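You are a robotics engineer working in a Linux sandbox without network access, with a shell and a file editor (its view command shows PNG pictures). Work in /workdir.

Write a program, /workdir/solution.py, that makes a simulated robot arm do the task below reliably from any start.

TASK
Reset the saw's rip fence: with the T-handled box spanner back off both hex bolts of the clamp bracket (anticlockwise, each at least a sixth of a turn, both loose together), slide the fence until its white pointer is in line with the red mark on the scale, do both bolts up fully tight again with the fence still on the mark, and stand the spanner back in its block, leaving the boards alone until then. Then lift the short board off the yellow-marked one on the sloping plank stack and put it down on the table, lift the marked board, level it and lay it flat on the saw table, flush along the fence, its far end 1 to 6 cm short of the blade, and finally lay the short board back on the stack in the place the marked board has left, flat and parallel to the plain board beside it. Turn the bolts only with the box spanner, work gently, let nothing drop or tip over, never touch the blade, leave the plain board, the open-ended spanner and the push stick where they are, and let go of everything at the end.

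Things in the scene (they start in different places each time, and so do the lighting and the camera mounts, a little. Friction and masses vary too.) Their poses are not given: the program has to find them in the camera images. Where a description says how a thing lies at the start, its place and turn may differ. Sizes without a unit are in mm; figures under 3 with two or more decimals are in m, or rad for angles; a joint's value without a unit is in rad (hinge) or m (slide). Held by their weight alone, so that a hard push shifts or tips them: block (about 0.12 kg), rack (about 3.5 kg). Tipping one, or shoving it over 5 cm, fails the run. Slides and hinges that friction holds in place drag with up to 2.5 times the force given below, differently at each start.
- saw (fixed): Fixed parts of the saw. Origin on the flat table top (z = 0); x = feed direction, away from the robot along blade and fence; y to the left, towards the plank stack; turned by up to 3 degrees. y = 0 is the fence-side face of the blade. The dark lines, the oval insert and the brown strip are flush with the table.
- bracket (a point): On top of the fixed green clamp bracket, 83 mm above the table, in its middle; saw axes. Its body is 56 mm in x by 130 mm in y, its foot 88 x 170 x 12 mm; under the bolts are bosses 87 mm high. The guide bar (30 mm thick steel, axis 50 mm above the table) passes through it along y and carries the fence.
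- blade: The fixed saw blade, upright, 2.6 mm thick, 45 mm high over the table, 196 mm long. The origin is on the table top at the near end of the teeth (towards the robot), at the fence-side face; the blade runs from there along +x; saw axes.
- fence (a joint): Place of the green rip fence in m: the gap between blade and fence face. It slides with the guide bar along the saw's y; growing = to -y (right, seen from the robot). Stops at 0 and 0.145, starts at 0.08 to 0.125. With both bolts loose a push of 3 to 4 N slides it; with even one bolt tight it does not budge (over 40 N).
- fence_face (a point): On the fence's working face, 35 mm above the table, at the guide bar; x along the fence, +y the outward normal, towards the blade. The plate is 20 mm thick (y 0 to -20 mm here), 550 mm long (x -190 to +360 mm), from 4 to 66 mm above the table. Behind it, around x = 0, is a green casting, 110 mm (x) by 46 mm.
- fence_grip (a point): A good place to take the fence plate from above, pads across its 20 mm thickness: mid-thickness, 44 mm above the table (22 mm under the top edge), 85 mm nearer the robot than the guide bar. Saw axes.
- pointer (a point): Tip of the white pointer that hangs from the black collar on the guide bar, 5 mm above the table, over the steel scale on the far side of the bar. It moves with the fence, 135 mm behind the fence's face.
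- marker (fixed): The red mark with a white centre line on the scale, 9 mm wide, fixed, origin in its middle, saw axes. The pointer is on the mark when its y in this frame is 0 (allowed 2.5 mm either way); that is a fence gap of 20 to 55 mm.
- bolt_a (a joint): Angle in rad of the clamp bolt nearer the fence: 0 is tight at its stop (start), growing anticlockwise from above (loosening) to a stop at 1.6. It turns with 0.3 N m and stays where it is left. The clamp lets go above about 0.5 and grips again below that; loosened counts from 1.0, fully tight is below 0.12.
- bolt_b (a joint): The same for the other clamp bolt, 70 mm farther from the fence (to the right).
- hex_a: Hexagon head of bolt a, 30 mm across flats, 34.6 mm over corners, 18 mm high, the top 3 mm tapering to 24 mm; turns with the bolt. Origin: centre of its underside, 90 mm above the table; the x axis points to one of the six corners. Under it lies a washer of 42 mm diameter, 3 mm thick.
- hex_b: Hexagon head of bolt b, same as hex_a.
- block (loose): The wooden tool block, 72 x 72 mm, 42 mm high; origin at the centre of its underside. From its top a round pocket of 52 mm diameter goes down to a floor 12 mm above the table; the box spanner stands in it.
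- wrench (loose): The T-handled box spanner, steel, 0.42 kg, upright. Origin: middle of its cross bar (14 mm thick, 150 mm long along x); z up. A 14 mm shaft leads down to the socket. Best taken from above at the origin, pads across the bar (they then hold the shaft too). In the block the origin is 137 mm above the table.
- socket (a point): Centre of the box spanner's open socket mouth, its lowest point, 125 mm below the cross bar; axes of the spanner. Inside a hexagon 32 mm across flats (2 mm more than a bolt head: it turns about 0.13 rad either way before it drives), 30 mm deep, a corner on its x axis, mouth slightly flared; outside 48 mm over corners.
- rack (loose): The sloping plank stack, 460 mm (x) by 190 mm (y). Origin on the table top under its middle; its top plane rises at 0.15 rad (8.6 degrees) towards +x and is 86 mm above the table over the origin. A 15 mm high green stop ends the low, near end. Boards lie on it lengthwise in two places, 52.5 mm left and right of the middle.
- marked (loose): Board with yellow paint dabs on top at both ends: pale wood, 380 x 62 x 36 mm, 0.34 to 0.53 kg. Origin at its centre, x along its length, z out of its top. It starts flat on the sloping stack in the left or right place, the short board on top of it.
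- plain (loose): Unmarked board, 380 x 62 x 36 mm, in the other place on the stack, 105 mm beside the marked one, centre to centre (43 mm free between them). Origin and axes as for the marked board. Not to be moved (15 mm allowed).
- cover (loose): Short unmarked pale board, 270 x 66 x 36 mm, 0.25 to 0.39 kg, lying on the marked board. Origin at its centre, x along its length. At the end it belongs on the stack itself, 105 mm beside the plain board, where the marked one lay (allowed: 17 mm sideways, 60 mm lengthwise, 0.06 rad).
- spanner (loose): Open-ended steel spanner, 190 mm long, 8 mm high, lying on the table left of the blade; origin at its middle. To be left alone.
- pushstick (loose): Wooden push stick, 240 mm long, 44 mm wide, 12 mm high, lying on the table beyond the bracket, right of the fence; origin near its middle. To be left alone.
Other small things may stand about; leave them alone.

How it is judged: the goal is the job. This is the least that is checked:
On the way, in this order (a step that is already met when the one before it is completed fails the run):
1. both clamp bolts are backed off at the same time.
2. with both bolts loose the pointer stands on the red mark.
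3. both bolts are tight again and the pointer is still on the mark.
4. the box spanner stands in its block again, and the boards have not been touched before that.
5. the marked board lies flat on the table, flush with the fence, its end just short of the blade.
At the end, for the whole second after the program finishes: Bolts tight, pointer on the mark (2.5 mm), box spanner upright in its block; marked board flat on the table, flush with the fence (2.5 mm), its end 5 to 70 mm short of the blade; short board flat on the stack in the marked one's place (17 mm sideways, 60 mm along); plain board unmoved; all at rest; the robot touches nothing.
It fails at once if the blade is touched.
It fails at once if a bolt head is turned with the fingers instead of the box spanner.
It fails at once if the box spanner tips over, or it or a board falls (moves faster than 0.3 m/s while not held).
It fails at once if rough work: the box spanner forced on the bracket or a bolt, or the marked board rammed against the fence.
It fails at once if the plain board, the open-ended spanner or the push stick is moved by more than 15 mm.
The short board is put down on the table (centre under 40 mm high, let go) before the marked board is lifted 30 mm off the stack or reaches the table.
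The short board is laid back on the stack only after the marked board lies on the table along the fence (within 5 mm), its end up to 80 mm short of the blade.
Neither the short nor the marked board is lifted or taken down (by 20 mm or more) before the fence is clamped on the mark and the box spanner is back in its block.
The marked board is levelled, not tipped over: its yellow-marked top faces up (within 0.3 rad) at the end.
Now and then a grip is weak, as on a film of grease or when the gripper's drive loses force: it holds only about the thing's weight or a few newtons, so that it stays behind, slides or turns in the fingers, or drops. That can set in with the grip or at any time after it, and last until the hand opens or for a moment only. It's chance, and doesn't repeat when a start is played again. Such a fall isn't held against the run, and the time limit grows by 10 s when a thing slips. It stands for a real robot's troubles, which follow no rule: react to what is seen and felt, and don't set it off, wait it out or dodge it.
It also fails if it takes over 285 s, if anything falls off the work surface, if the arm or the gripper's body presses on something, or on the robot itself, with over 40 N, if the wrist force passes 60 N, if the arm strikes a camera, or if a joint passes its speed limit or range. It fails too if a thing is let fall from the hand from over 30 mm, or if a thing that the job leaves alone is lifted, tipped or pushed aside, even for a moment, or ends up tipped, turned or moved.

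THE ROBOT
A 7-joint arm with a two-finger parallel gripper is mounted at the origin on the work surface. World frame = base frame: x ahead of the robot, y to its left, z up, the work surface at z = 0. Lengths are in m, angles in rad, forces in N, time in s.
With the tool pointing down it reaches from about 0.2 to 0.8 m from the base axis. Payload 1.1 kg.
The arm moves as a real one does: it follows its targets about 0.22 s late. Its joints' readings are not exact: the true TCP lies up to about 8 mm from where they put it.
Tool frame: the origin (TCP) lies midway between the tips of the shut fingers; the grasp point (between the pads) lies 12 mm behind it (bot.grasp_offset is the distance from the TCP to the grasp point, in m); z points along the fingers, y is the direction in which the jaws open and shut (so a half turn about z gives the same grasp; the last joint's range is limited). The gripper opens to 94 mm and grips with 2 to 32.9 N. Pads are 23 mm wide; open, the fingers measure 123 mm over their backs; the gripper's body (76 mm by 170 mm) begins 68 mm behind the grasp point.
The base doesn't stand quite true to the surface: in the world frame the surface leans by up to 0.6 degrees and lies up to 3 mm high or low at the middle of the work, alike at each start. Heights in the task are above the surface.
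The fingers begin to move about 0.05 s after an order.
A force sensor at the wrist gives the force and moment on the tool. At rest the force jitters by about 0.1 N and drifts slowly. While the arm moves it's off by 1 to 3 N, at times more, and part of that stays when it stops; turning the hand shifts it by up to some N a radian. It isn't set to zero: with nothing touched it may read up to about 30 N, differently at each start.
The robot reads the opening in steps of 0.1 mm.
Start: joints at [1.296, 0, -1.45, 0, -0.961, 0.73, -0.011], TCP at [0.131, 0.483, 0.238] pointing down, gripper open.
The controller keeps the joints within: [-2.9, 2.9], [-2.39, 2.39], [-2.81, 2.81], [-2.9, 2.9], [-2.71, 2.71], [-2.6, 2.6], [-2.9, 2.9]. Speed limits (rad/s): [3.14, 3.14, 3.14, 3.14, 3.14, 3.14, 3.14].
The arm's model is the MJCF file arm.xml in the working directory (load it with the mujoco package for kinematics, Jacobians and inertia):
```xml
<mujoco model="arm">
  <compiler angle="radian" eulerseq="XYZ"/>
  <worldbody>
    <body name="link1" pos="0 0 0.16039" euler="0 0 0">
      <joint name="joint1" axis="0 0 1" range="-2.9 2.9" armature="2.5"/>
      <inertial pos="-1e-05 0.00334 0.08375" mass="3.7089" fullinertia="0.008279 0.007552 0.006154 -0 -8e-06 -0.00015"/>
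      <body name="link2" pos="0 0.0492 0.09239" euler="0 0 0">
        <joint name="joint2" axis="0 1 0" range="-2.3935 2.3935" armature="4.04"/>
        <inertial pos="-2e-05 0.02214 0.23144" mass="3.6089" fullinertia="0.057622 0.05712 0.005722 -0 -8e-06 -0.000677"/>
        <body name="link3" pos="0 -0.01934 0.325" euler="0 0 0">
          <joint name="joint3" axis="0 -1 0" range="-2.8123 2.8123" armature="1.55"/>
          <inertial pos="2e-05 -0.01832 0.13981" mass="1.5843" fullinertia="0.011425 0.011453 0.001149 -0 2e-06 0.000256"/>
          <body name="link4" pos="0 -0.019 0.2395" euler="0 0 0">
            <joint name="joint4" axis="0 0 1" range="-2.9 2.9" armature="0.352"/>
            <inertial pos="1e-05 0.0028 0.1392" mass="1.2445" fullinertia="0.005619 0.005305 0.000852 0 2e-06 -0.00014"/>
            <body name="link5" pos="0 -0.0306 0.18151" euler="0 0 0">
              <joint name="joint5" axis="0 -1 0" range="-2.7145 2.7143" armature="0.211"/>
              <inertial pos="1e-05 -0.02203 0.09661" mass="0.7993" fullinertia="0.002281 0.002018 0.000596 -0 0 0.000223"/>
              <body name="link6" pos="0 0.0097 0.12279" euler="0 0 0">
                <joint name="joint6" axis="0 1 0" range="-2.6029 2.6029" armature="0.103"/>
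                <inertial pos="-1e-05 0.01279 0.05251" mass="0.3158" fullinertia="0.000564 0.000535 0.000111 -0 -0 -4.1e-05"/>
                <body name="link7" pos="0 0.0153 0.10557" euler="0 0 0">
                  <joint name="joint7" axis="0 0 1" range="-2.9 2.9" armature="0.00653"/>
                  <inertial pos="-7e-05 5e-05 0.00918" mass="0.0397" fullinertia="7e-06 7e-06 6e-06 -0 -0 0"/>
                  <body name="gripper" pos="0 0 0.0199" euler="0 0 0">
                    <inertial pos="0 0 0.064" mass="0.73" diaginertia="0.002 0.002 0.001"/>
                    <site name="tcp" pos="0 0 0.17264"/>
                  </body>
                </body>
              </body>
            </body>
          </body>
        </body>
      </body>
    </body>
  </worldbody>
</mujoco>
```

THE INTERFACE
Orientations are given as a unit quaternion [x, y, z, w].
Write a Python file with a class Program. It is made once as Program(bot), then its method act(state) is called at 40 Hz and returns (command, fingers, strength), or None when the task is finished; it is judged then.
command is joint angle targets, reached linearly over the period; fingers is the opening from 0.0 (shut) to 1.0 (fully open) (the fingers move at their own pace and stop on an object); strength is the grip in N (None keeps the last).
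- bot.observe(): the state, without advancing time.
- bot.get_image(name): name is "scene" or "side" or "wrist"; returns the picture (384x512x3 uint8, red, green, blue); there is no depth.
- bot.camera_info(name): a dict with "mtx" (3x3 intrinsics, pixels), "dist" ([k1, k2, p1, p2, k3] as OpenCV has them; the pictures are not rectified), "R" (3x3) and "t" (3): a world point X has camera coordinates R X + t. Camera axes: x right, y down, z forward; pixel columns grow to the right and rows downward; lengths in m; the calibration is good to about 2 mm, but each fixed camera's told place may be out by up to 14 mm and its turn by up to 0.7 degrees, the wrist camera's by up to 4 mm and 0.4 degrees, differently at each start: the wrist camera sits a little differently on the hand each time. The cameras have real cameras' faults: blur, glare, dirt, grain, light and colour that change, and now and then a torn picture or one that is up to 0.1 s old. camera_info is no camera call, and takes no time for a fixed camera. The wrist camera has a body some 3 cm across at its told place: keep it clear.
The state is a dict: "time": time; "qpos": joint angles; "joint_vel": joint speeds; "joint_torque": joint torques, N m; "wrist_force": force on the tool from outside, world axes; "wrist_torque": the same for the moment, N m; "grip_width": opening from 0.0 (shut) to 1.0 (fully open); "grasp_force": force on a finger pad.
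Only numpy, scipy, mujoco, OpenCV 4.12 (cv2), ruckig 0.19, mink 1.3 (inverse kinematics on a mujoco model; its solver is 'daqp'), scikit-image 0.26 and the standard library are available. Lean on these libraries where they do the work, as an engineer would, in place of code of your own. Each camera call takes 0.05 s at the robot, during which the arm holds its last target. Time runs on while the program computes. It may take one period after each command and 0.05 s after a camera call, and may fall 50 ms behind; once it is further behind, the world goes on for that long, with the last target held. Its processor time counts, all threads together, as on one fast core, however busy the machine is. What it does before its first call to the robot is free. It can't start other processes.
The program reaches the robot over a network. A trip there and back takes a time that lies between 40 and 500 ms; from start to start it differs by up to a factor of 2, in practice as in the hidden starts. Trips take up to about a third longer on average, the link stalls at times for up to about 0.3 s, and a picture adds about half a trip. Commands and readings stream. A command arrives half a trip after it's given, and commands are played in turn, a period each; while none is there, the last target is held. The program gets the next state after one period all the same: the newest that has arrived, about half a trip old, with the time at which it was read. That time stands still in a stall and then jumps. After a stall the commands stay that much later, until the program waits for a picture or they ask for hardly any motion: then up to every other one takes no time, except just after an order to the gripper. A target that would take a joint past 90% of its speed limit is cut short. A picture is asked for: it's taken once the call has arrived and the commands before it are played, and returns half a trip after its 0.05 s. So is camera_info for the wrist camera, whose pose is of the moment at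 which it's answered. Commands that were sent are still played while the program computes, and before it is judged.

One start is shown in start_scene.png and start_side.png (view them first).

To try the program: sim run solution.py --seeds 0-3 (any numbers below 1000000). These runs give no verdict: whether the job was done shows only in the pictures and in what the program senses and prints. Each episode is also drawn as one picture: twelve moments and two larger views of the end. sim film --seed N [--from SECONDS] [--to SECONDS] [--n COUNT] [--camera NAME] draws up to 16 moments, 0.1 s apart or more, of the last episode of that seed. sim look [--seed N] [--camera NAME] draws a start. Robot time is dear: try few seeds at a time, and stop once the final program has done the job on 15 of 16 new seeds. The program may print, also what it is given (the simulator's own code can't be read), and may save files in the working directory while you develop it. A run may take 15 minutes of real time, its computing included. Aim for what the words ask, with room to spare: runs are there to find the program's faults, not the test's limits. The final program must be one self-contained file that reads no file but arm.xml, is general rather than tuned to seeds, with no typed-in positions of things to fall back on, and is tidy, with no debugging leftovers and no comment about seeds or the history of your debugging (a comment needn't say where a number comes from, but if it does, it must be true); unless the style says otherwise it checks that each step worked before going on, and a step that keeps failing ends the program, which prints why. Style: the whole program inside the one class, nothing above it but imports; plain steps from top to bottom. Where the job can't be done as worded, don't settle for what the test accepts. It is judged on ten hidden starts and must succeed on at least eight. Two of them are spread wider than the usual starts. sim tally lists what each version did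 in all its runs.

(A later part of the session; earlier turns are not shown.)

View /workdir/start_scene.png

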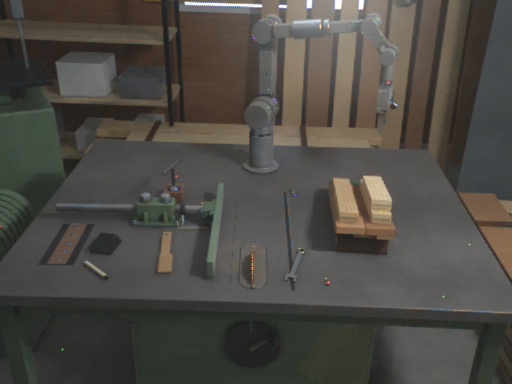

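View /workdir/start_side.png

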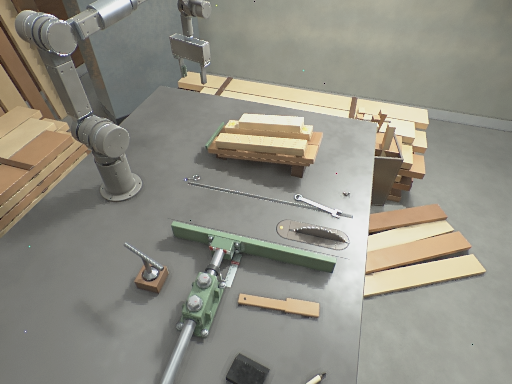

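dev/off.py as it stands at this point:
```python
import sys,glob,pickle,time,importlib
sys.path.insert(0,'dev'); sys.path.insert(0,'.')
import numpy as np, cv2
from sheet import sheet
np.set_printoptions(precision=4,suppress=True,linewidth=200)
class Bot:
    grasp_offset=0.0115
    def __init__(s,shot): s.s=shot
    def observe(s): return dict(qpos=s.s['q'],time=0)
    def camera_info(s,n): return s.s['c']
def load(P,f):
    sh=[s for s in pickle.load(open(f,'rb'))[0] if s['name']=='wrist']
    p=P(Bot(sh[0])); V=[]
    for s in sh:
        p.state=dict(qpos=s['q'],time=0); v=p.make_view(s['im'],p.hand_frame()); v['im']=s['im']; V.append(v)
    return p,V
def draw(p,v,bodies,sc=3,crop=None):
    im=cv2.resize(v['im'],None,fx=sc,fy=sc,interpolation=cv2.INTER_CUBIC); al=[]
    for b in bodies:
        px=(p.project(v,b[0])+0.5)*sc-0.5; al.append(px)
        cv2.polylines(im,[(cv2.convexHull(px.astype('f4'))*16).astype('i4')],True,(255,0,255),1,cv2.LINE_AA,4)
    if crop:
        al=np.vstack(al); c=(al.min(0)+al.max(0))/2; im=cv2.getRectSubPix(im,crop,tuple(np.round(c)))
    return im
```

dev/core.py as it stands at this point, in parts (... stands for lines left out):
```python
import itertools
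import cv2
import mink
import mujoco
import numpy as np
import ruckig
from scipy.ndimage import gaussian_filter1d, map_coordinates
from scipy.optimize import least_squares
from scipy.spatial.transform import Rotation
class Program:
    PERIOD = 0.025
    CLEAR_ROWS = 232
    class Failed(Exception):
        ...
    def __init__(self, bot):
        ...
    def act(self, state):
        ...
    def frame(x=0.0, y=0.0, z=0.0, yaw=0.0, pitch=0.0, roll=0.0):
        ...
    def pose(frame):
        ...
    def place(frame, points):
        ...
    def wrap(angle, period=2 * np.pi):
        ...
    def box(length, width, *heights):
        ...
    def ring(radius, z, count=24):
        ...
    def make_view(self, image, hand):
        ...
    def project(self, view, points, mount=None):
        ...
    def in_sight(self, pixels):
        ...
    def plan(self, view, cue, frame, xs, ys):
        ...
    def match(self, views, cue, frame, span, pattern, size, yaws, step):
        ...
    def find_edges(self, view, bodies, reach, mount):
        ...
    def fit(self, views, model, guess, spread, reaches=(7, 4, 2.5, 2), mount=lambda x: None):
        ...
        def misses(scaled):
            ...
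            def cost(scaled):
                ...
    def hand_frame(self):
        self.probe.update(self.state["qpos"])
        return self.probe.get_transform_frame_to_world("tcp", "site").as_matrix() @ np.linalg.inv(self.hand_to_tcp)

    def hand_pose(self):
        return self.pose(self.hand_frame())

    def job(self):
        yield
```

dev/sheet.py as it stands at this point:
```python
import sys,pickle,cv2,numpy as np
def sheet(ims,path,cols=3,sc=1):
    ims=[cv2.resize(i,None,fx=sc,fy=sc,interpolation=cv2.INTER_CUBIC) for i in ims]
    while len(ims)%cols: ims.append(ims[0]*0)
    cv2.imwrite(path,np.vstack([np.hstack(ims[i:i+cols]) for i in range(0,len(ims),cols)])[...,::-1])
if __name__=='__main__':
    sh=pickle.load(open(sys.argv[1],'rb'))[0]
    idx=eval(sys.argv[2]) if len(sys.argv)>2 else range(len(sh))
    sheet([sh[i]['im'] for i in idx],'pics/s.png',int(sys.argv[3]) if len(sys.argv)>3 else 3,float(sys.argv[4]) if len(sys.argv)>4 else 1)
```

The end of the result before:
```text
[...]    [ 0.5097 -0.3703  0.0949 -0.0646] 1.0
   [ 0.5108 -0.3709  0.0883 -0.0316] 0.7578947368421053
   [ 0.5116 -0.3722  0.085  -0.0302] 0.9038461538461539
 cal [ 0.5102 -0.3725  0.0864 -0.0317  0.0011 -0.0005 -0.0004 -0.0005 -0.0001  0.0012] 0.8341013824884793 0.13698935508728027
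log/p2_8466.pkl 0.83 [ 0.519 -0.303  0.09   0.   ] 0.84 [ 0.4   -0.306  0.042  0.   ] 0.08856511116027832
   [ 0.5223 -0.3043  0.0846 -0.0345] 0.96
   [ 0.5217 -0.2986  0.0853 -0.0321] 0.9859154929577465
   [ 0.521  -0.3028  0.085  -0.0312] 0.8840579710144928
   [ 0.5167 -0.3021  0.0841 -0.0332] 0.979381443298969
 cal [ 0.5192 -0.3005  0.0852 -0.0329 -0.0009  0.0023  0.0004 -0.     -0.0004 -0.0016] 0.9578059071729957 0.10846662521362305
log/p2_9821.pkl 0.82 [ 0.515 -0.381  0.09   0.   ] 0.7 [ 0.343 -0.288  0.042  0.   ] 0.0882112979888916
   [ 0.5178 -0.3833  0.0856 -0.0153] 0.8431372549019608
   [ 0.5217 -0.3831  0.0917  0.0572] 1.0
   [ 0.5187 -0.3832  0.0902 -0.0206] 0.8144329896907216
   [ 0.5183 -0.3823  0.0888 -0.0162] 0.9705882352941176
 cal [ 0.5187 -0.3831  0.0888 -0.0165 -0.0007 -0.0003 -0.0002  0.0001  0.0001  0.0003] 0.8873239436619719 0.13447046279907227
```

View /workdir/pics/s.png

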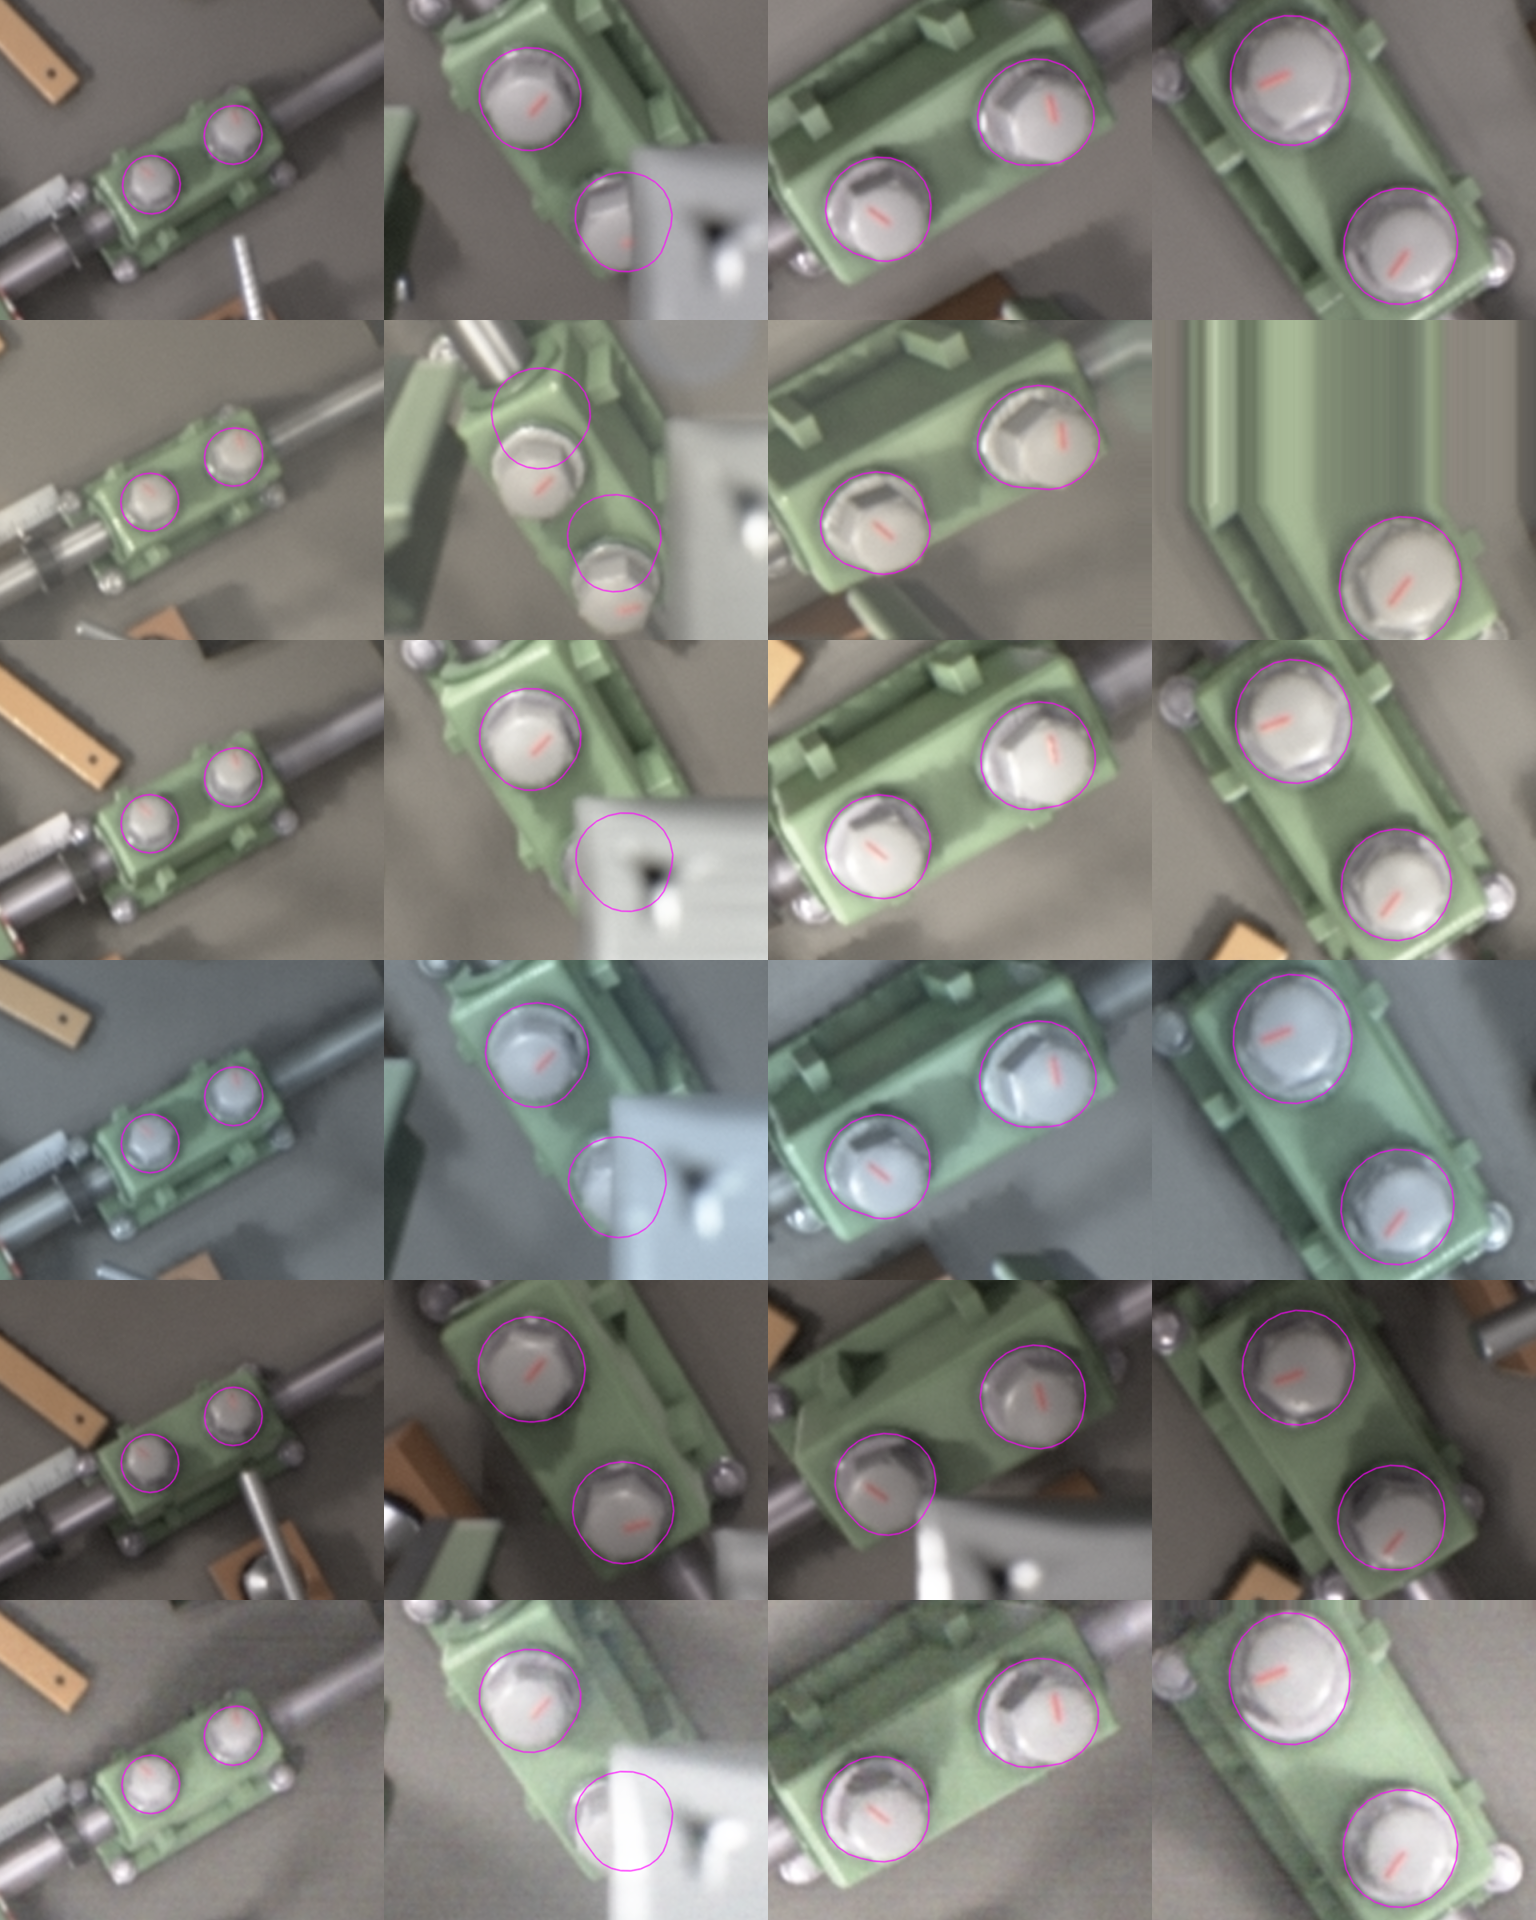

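```bash
cd /workdir; cat > dev/logw.py <<'E'

import pickle as _pk
_Base=Program
class Program(_Base):
    def __init__(s,bot):
        np.set_printoptions(precision=4,suppress=True,linewidth=200)
        s._shots=[]; s._tr=[]; s._tag='%04d'%(int(abs(bot.camera_info('scene')['t'][1])*1e6)%10000); print('tag',s._tag)
        s._c=bot.camera_info('wrist'); s._q0=bot.observe()['qpos']
        super().__init__(bot)
    def make_view(s,image,hand):
        s._shots.append(dict(im=image,hand=hand,mount=s.mount,t=s.state['time']))
        return super().make_view(image,hand)
    def act(s,st):
        try: out=super().act(st)
        except Exception:
            import traceback; print(traceback.format_exc()); out=None
        s._tr.append(np.r_[st['time'],s.target,s.hand_pose(),st['wrist_force'],st['wrist_torque'],st['grip_width']*94,st['grasp_force'],s.opening*94,s.strength])
        if out is None or st['time']>283: _pk.dump(dict(shots=s._shots,tr=np.array(s._tr),c=s._c,q0=s._q0,mount=s.mount),open('log/%s_%s.pkl'%(_NAME,s._tag),'wb'))
        return out
E
cat > dev/go.sh <<'E'
#!/bin/bash
# go.sh src name seeds
cd /workdir; (cat $1; echo "_NAME='$2'"; cat dev/logw.py) > dev/_run.py; sim run dev/_run.py --seeds $3
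E
chmod +x dev/go.sh
python - <<'E'
s=open('dev/core.py').read()
s=s[:s.index("    def job(self):")]+'''
    def wait(self, seconds):
        for _ in range(round(seconds / self.PERIOD)):
            yield

    def steer(self, pose):
        self.target = np.array(pose, float)
        self.reach.set_target(mink.SE3.from_matrix(self.frame(*pose) @ self.hand_to_tcp))
        for _ in range(2):
            velocity = mink.solve_ik(self.arm, [self.reach, self.posture], self.PERIOD, "daqp", 1e-6, limits=self.limits)
            self.arm.integrate_inplace(velocity, self.PERIOD)

    def move(self, goal, speed=0.35, turn=1.5, stop=lambda: False):
        request, path = ruckig.InputParameter(6), ruckig.Trajectory(6)
        request.current_position = list(self.target)
        request.target_position = list(np.r_[goal, np.zeros(6 - len(goal))])
        request.max_velocity = [speed] * 3 + [turn, 0.6, 0.6]
        request.max_acceleration = [0.8] * 3 + [4.0, 2.0, 2.0]
        request.max_jerk = [5.0] * 3 + [25.0, 12.0, 12.0]
        request.synchronization = ruckig.Synchronization.Phase
        ruckig.Ruckig(6).calculate(request, path)
        for time in np.arange(self.PERIOD, path.duration + self.PERIOD, self.PERIOD):
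            if stop():
                return True
            self.steer(path.at_time(min(time, path.duration))[0])
            yield
        return False

    def shift(self, x=0.0, y=0.0, z=0.0, yaw=0.0, **how):
        return (yield from self.move(self.target + (x, y, z, yaw, 0, 0), **how))

    def settle(self):
        calm = 0
        for _ in range(60):
            calm = calm + 1 if np.abs(self.state["qpos"] - self.arm.q).max() < 0.001 else 0
            if calm > 3:
                return
            yield

    def look(self):
        yield from self.settle()
        image = self.bot.get_image("wrist")
        self.state = self.bot.observe()
        return self.make_view(image, self.hand_frame())

    def look_at(self, point, heading, distance, back=0.035):
        camera = self.mount[:3, 3]
        offset = self.place(self.frame(yaw=heading), camera - (back, 0, distance))
        yield from self.move(np.r_[np.array(point[:3]) - offset, heading])
        return (yield from self.look())

    def job(self):
        F=self.frame
        survey=[]
        for az in (0.6,-0.5):
            yield from self.move((0.44*np.cos(az),0.44*np.sin(az),0.53,az,-0.3),speed=0.45)
            survey.append((yield from self.look()))
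        def pat(x,y):
            holes=np.hypot(x,np.abs(y)-0.035)
            return (np.abs(x)<0.03)&(np.abs(y)<0.065)&(holes>0.023), holes<0.018
        sc,B=self.match(survey[1:],'is_green',F(0.5,-0.25,0.09),(0.3,0.4),pat,0.075,np.arange(-0.12,0.13,0.04),0.002)
        def pat2(x,y):
            e=np.maximum(np.abs(x),np.abs(y)); r=np.hypot(x,y)
            return (e<0.035)&(r>0.028),(r<0.02)|((e>0.042)&(e<0.05))
        sc2,K=self.match(survey[1:],'is_wood',F(0.5,-0.25,0.042),(0.3,0.4),pat2,0.07,np.arange(0,1.57,0.13),0.003)
        bolt=np.vstack([self.ring(0.021,-0.003),self.ring(0.021,0),self.ring(0.0163,0.015)])
        def model(x):
            return [(self.place(F(*x[:4])@F(0,s),bolt),'green',-1) for s in (0.035,-0.035)]
        x,q=self.fit(survey[1:],model,self.pose(B)[:4],[0.01,0.01,0.003,0.05]); B=F(*x[:4])
        views=[]
        for h,d in ((1.57,0.33),(0,0.26),(-1.57,0.33),(-3.14,0.26)):
            views.append((yield from self.look_at(B[:3,3],h,d)))
        x,q=self.fit(views,model,np.r_[x,np.zeros(6)],[0.01,0.01,0.01,0.05]+[0.0025]*3+[0.004]*3,(10,7,4,2.5,2),lambda x:self.told_mount@F(*x[4:])); print(' cal',x,q,self.state['time'])
        self.mount=self.told_mount@F(*x[4:]); B=F(*x[:4])
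        for h in (-2.0,-0.4):
            yield from self.look_at(K[:3,3],h,0.33,0.03)
        yield from self.look_at(self.place(B,(0.05,0.15,-0.085)),0,0.3,0.0)
        yield from self.look_at(self.place(B,(0.18,0.33,-0.085)),0,0.35,0.03)
        for h in (1.57,-1.2):
            yield from self.look_at((0.52,0.33,0.12),h,0.45,0.04)
'''
open('dev/core.py','w').write(s)
E
dev/go.sh dev/core.py a 0-3
cat >> dev/off.py <<'E'
def load2(P,f):
    D=pickle.load(open(f,'rb')); p=P(Bot(dict(q=D['q0'],c=D['c']))); V=[]
    for s in D['shots']:
        v=p.make_view(s['im'],s['hand']); v['im']=s['im']; v['t']=s['t']; V.append(v)
    p.mount=D['mount']
    return p,V,D['tr']
E
python - <<'E'
import sys,glob
sys.path.insert(0,'dev')
from sheet import *
ims=[]
for f in sorted(glob.glob('log/a_*')):
    ims+=[s['im'][:300] for s in pickle.load(open(f,'rb'))['shots']]
sheet(ims,'pics/s.png',6,0.65)
E
```

View /workdir/pics/s.png

```text
seed 0: ran (30.9 s, 0.16 s of it while the program computed)
  peaks (forces smoothed over 0.04 s; joint_speed as a share of its limit): {'wrist_N': 1.0, 'joint_speed': 0.54}
  printed:
    tag 5394
     cal [ 0.5099 -0.3213  0.087  -0.0553 -0.0009 -0.0015 -0.0006  0.0007  0.0022  0.002 ] 0.9692671394799054 14.8917
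seed 1: ran (30.9 s, 0.15 s of it while the program computed)
  peaks (forces smoothed over 0.04 s; joint_speed as a share of its limit): {'wrist_N': 0.98, 'joint_speed': 0.53}
  printed:
    tag 1079
     cal [ 0.5066 -0.3125  0.0865  0.0397  0.003  -0.0016 -0.0007 -0.0002  0.0001  0.0003] 0.957345971563981 15.1333
seed 2: ran (32.37 s, 0.17 s of it while the program computed)
  peaks (forces smoothed over 0.04 s; joint_speed as a share of its limit): {'wrist_N': 0.97, 'joint_speed': 0.54}
  printed:
    tag 5750
     cal [ 0.4641 -0.4142  0.0864 -0.0526 -0.0001 -0.0026 -0.001  -0.0011 -0.0034 -0.0005] 0.9549763033175356 15.5667
seed 3: ran (30.33 s, 0.16 s of it while the program computed)
  peaks (forces smoothed over 0.04 s; joint_speed as a share of its limit): {'wrist_N': 0.98, 'joint_speed': 0.53}
  printed:
    tag 3660
     cal [ 0.5119 -0.3712  0.0879  0.0001  0.      0.0005  0.0001  0.0003  0.001   0.0014] 0.9858490566037735 14.9667
seed 0 drawn, picture: /workdir/pics/film_14_0.png
seed 1 drawn, picture: /workdir/pics/film_14_1.png
seed 2 drawn, picture: /workdir/pics/film_14_2.png
seed 3 drawn, picture: /workdir/pics/film_14_3.png
4 run
```

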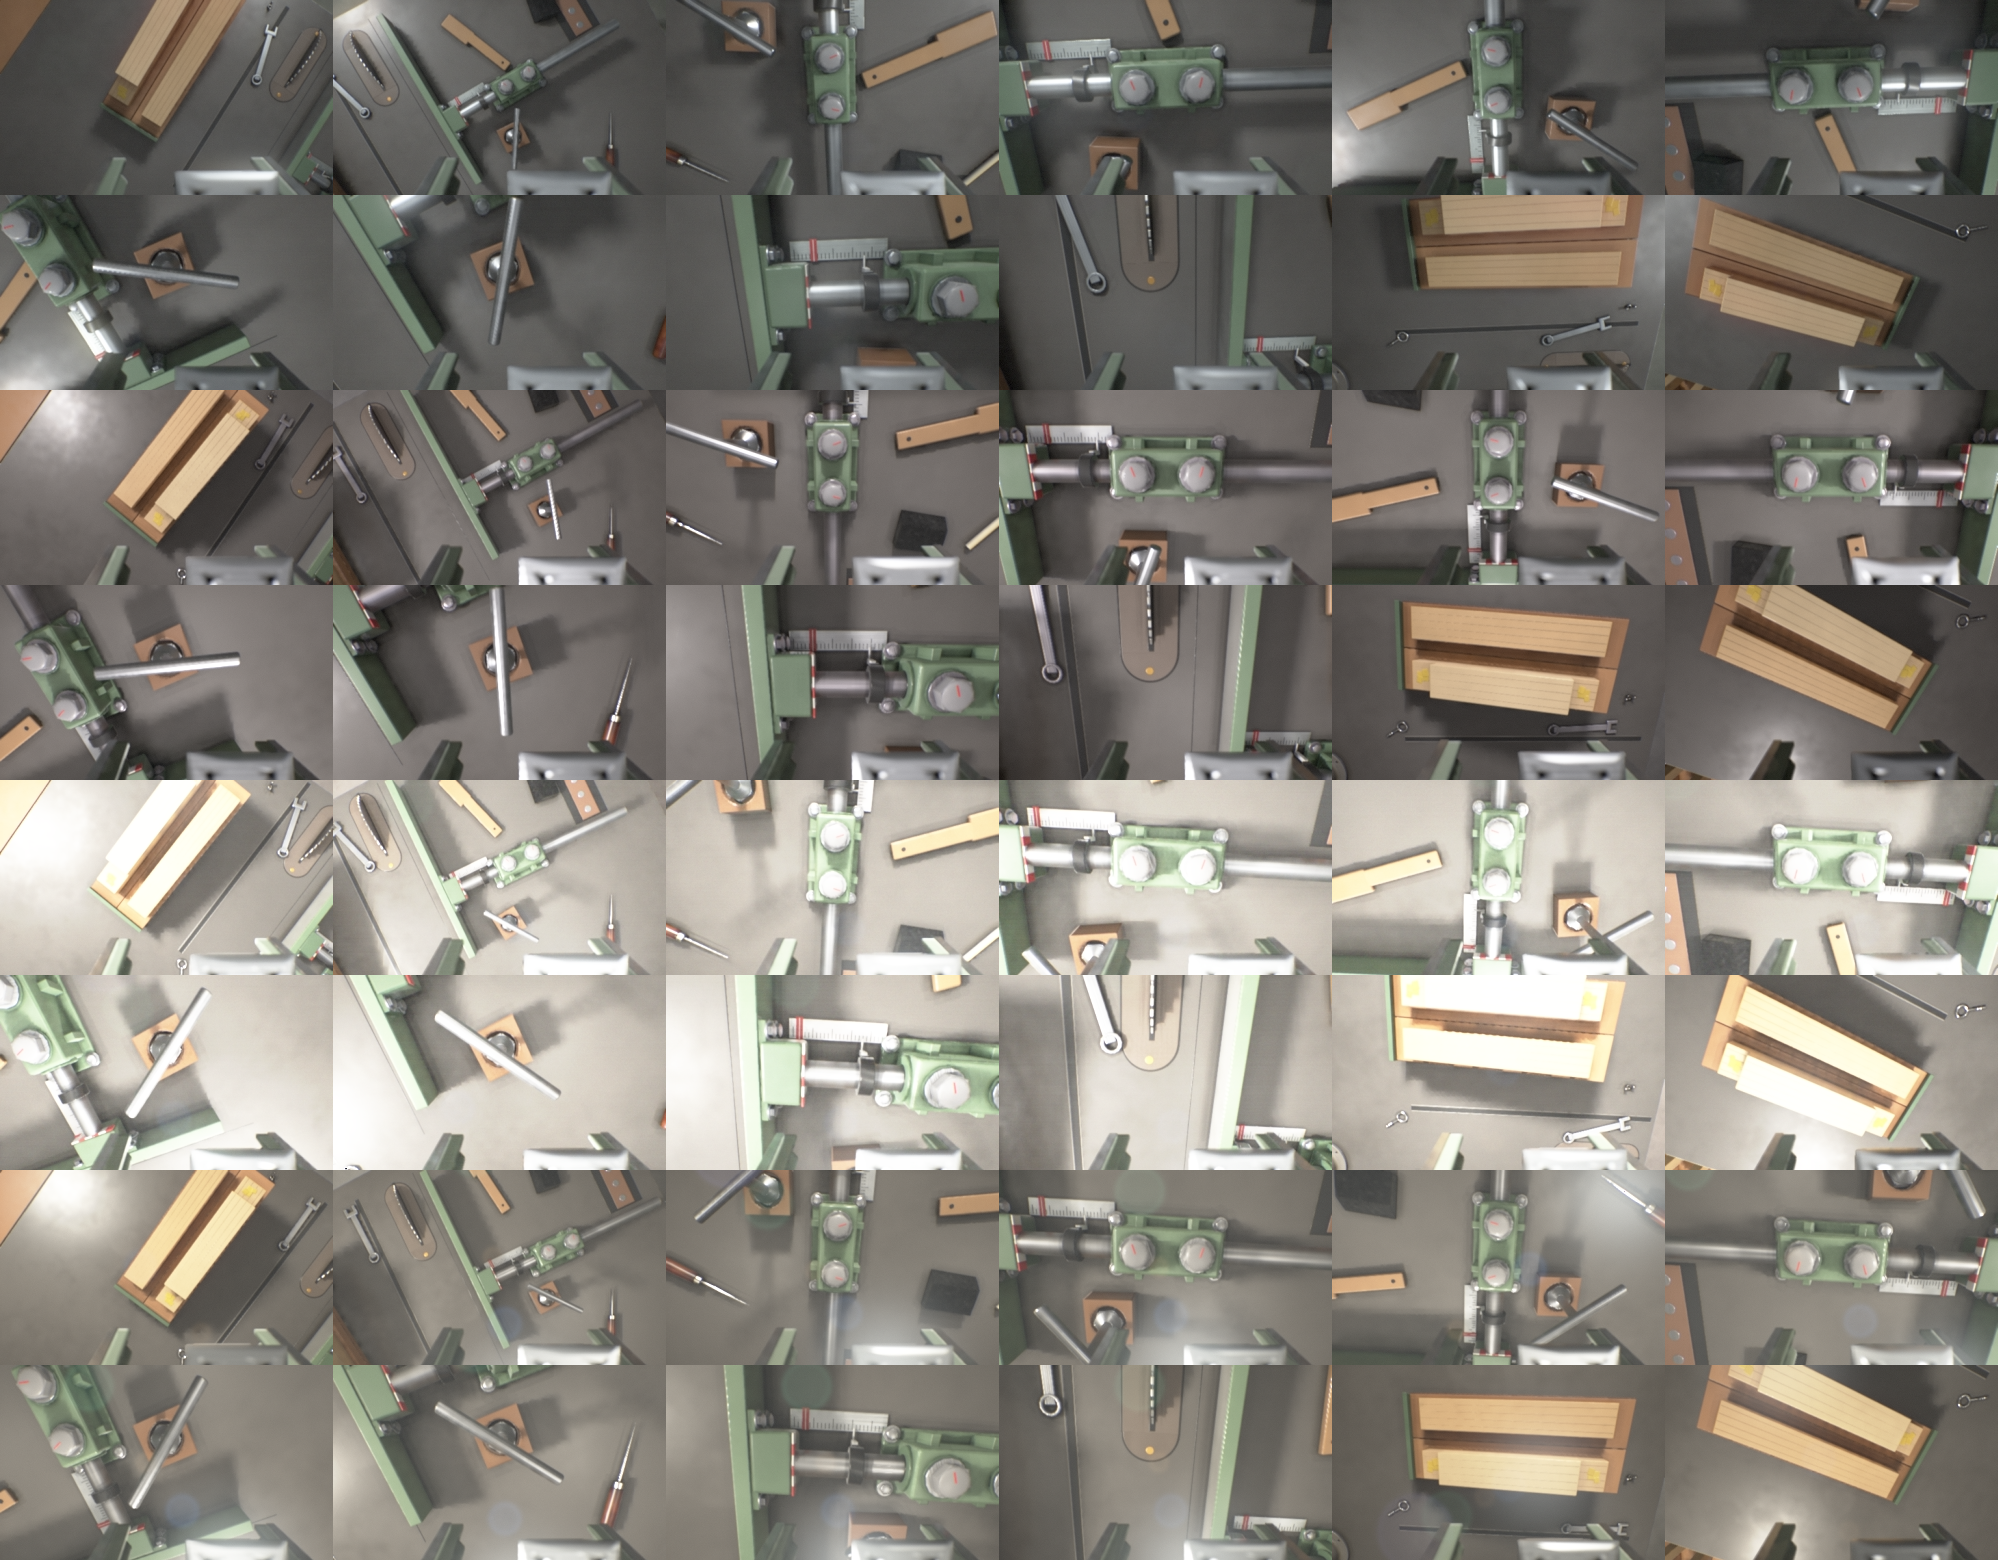

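```bash
cd /workdir; cat > dev/t2.py <<'E'
from off import *
from core import Program
Bs={'5394':[0.5099,-0.3213,0.087,-0.0553],'1079':[0.5066,-0.3125,0.0865,0.0397],'5750':[0.4641,-0.4142,0.0864,-0.0526],'3660':[0.5119,-0.3712,0.0879,0.0001]}
def rgbplan(p,v,Fr,xs,ys,grid=0.01):
    v['raw']=v['im'].astype('f4'); im=np.nan_to_num(p.plan(v,'raw',Fr,xs,ys)).astype('u1')
    st=abs(xs[1]-xs[0])
    gx=np.abs(p.wrap(xs,grid))<st/2; gy=np.abs(p.wrap(ys,grid))<st/2
    im[np.ix_(gx,gy)]=(0,255,255)
    im[np.abs(xs)<st/2,::4]=(255,0,255); im[::4,np.abs(ys)<st/2]=(255,0,255)
    return im
if __name__=='__main__':
  ims=[];ims2=[];ims3=[]
  for f in sorted(glob.glob('log/a_*')):
    p,V,tr=load2(Program,f); F=p.frame; B=F(*Bs[f[-8:-4]])
    ims.append(rgbplan(p,V[8],B@F(z=-0.087),np.arange(0.09,-0.01,-0.00025),np.arange(0.26,0.04,-0.00025)))
    ims2.append(rgbplan(p,V[9],B@F(z=-0.09),np.arange(0.3,0.1,-0.0005),np.arange(0.45,0.25,-0.0005)))
    ims2.append(rgbplan(p,V[1],B@F(z=-0.09),np.arange(0.3,0.1,-0.0005),np.arange(0.45,0.25,-0.0005)))
    ims3+= [rgbplan(p,V[k],B@F(z=0.018),np.arange(0.025,-0.025,-0.0002),np.arange(0.06,-0.06,-0.0002)) for k in (2,3,5)]
  sheet(ims,'pics/s.png',2); sheet(ims2,'pics/s0.png',4); sheet(ims3,'pics/s1.png',3)
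E
python dev/t2.py
```

View /workdir/pics/s.png

View /workdir/pics/s0.png

View /workdir/pics/s1.png

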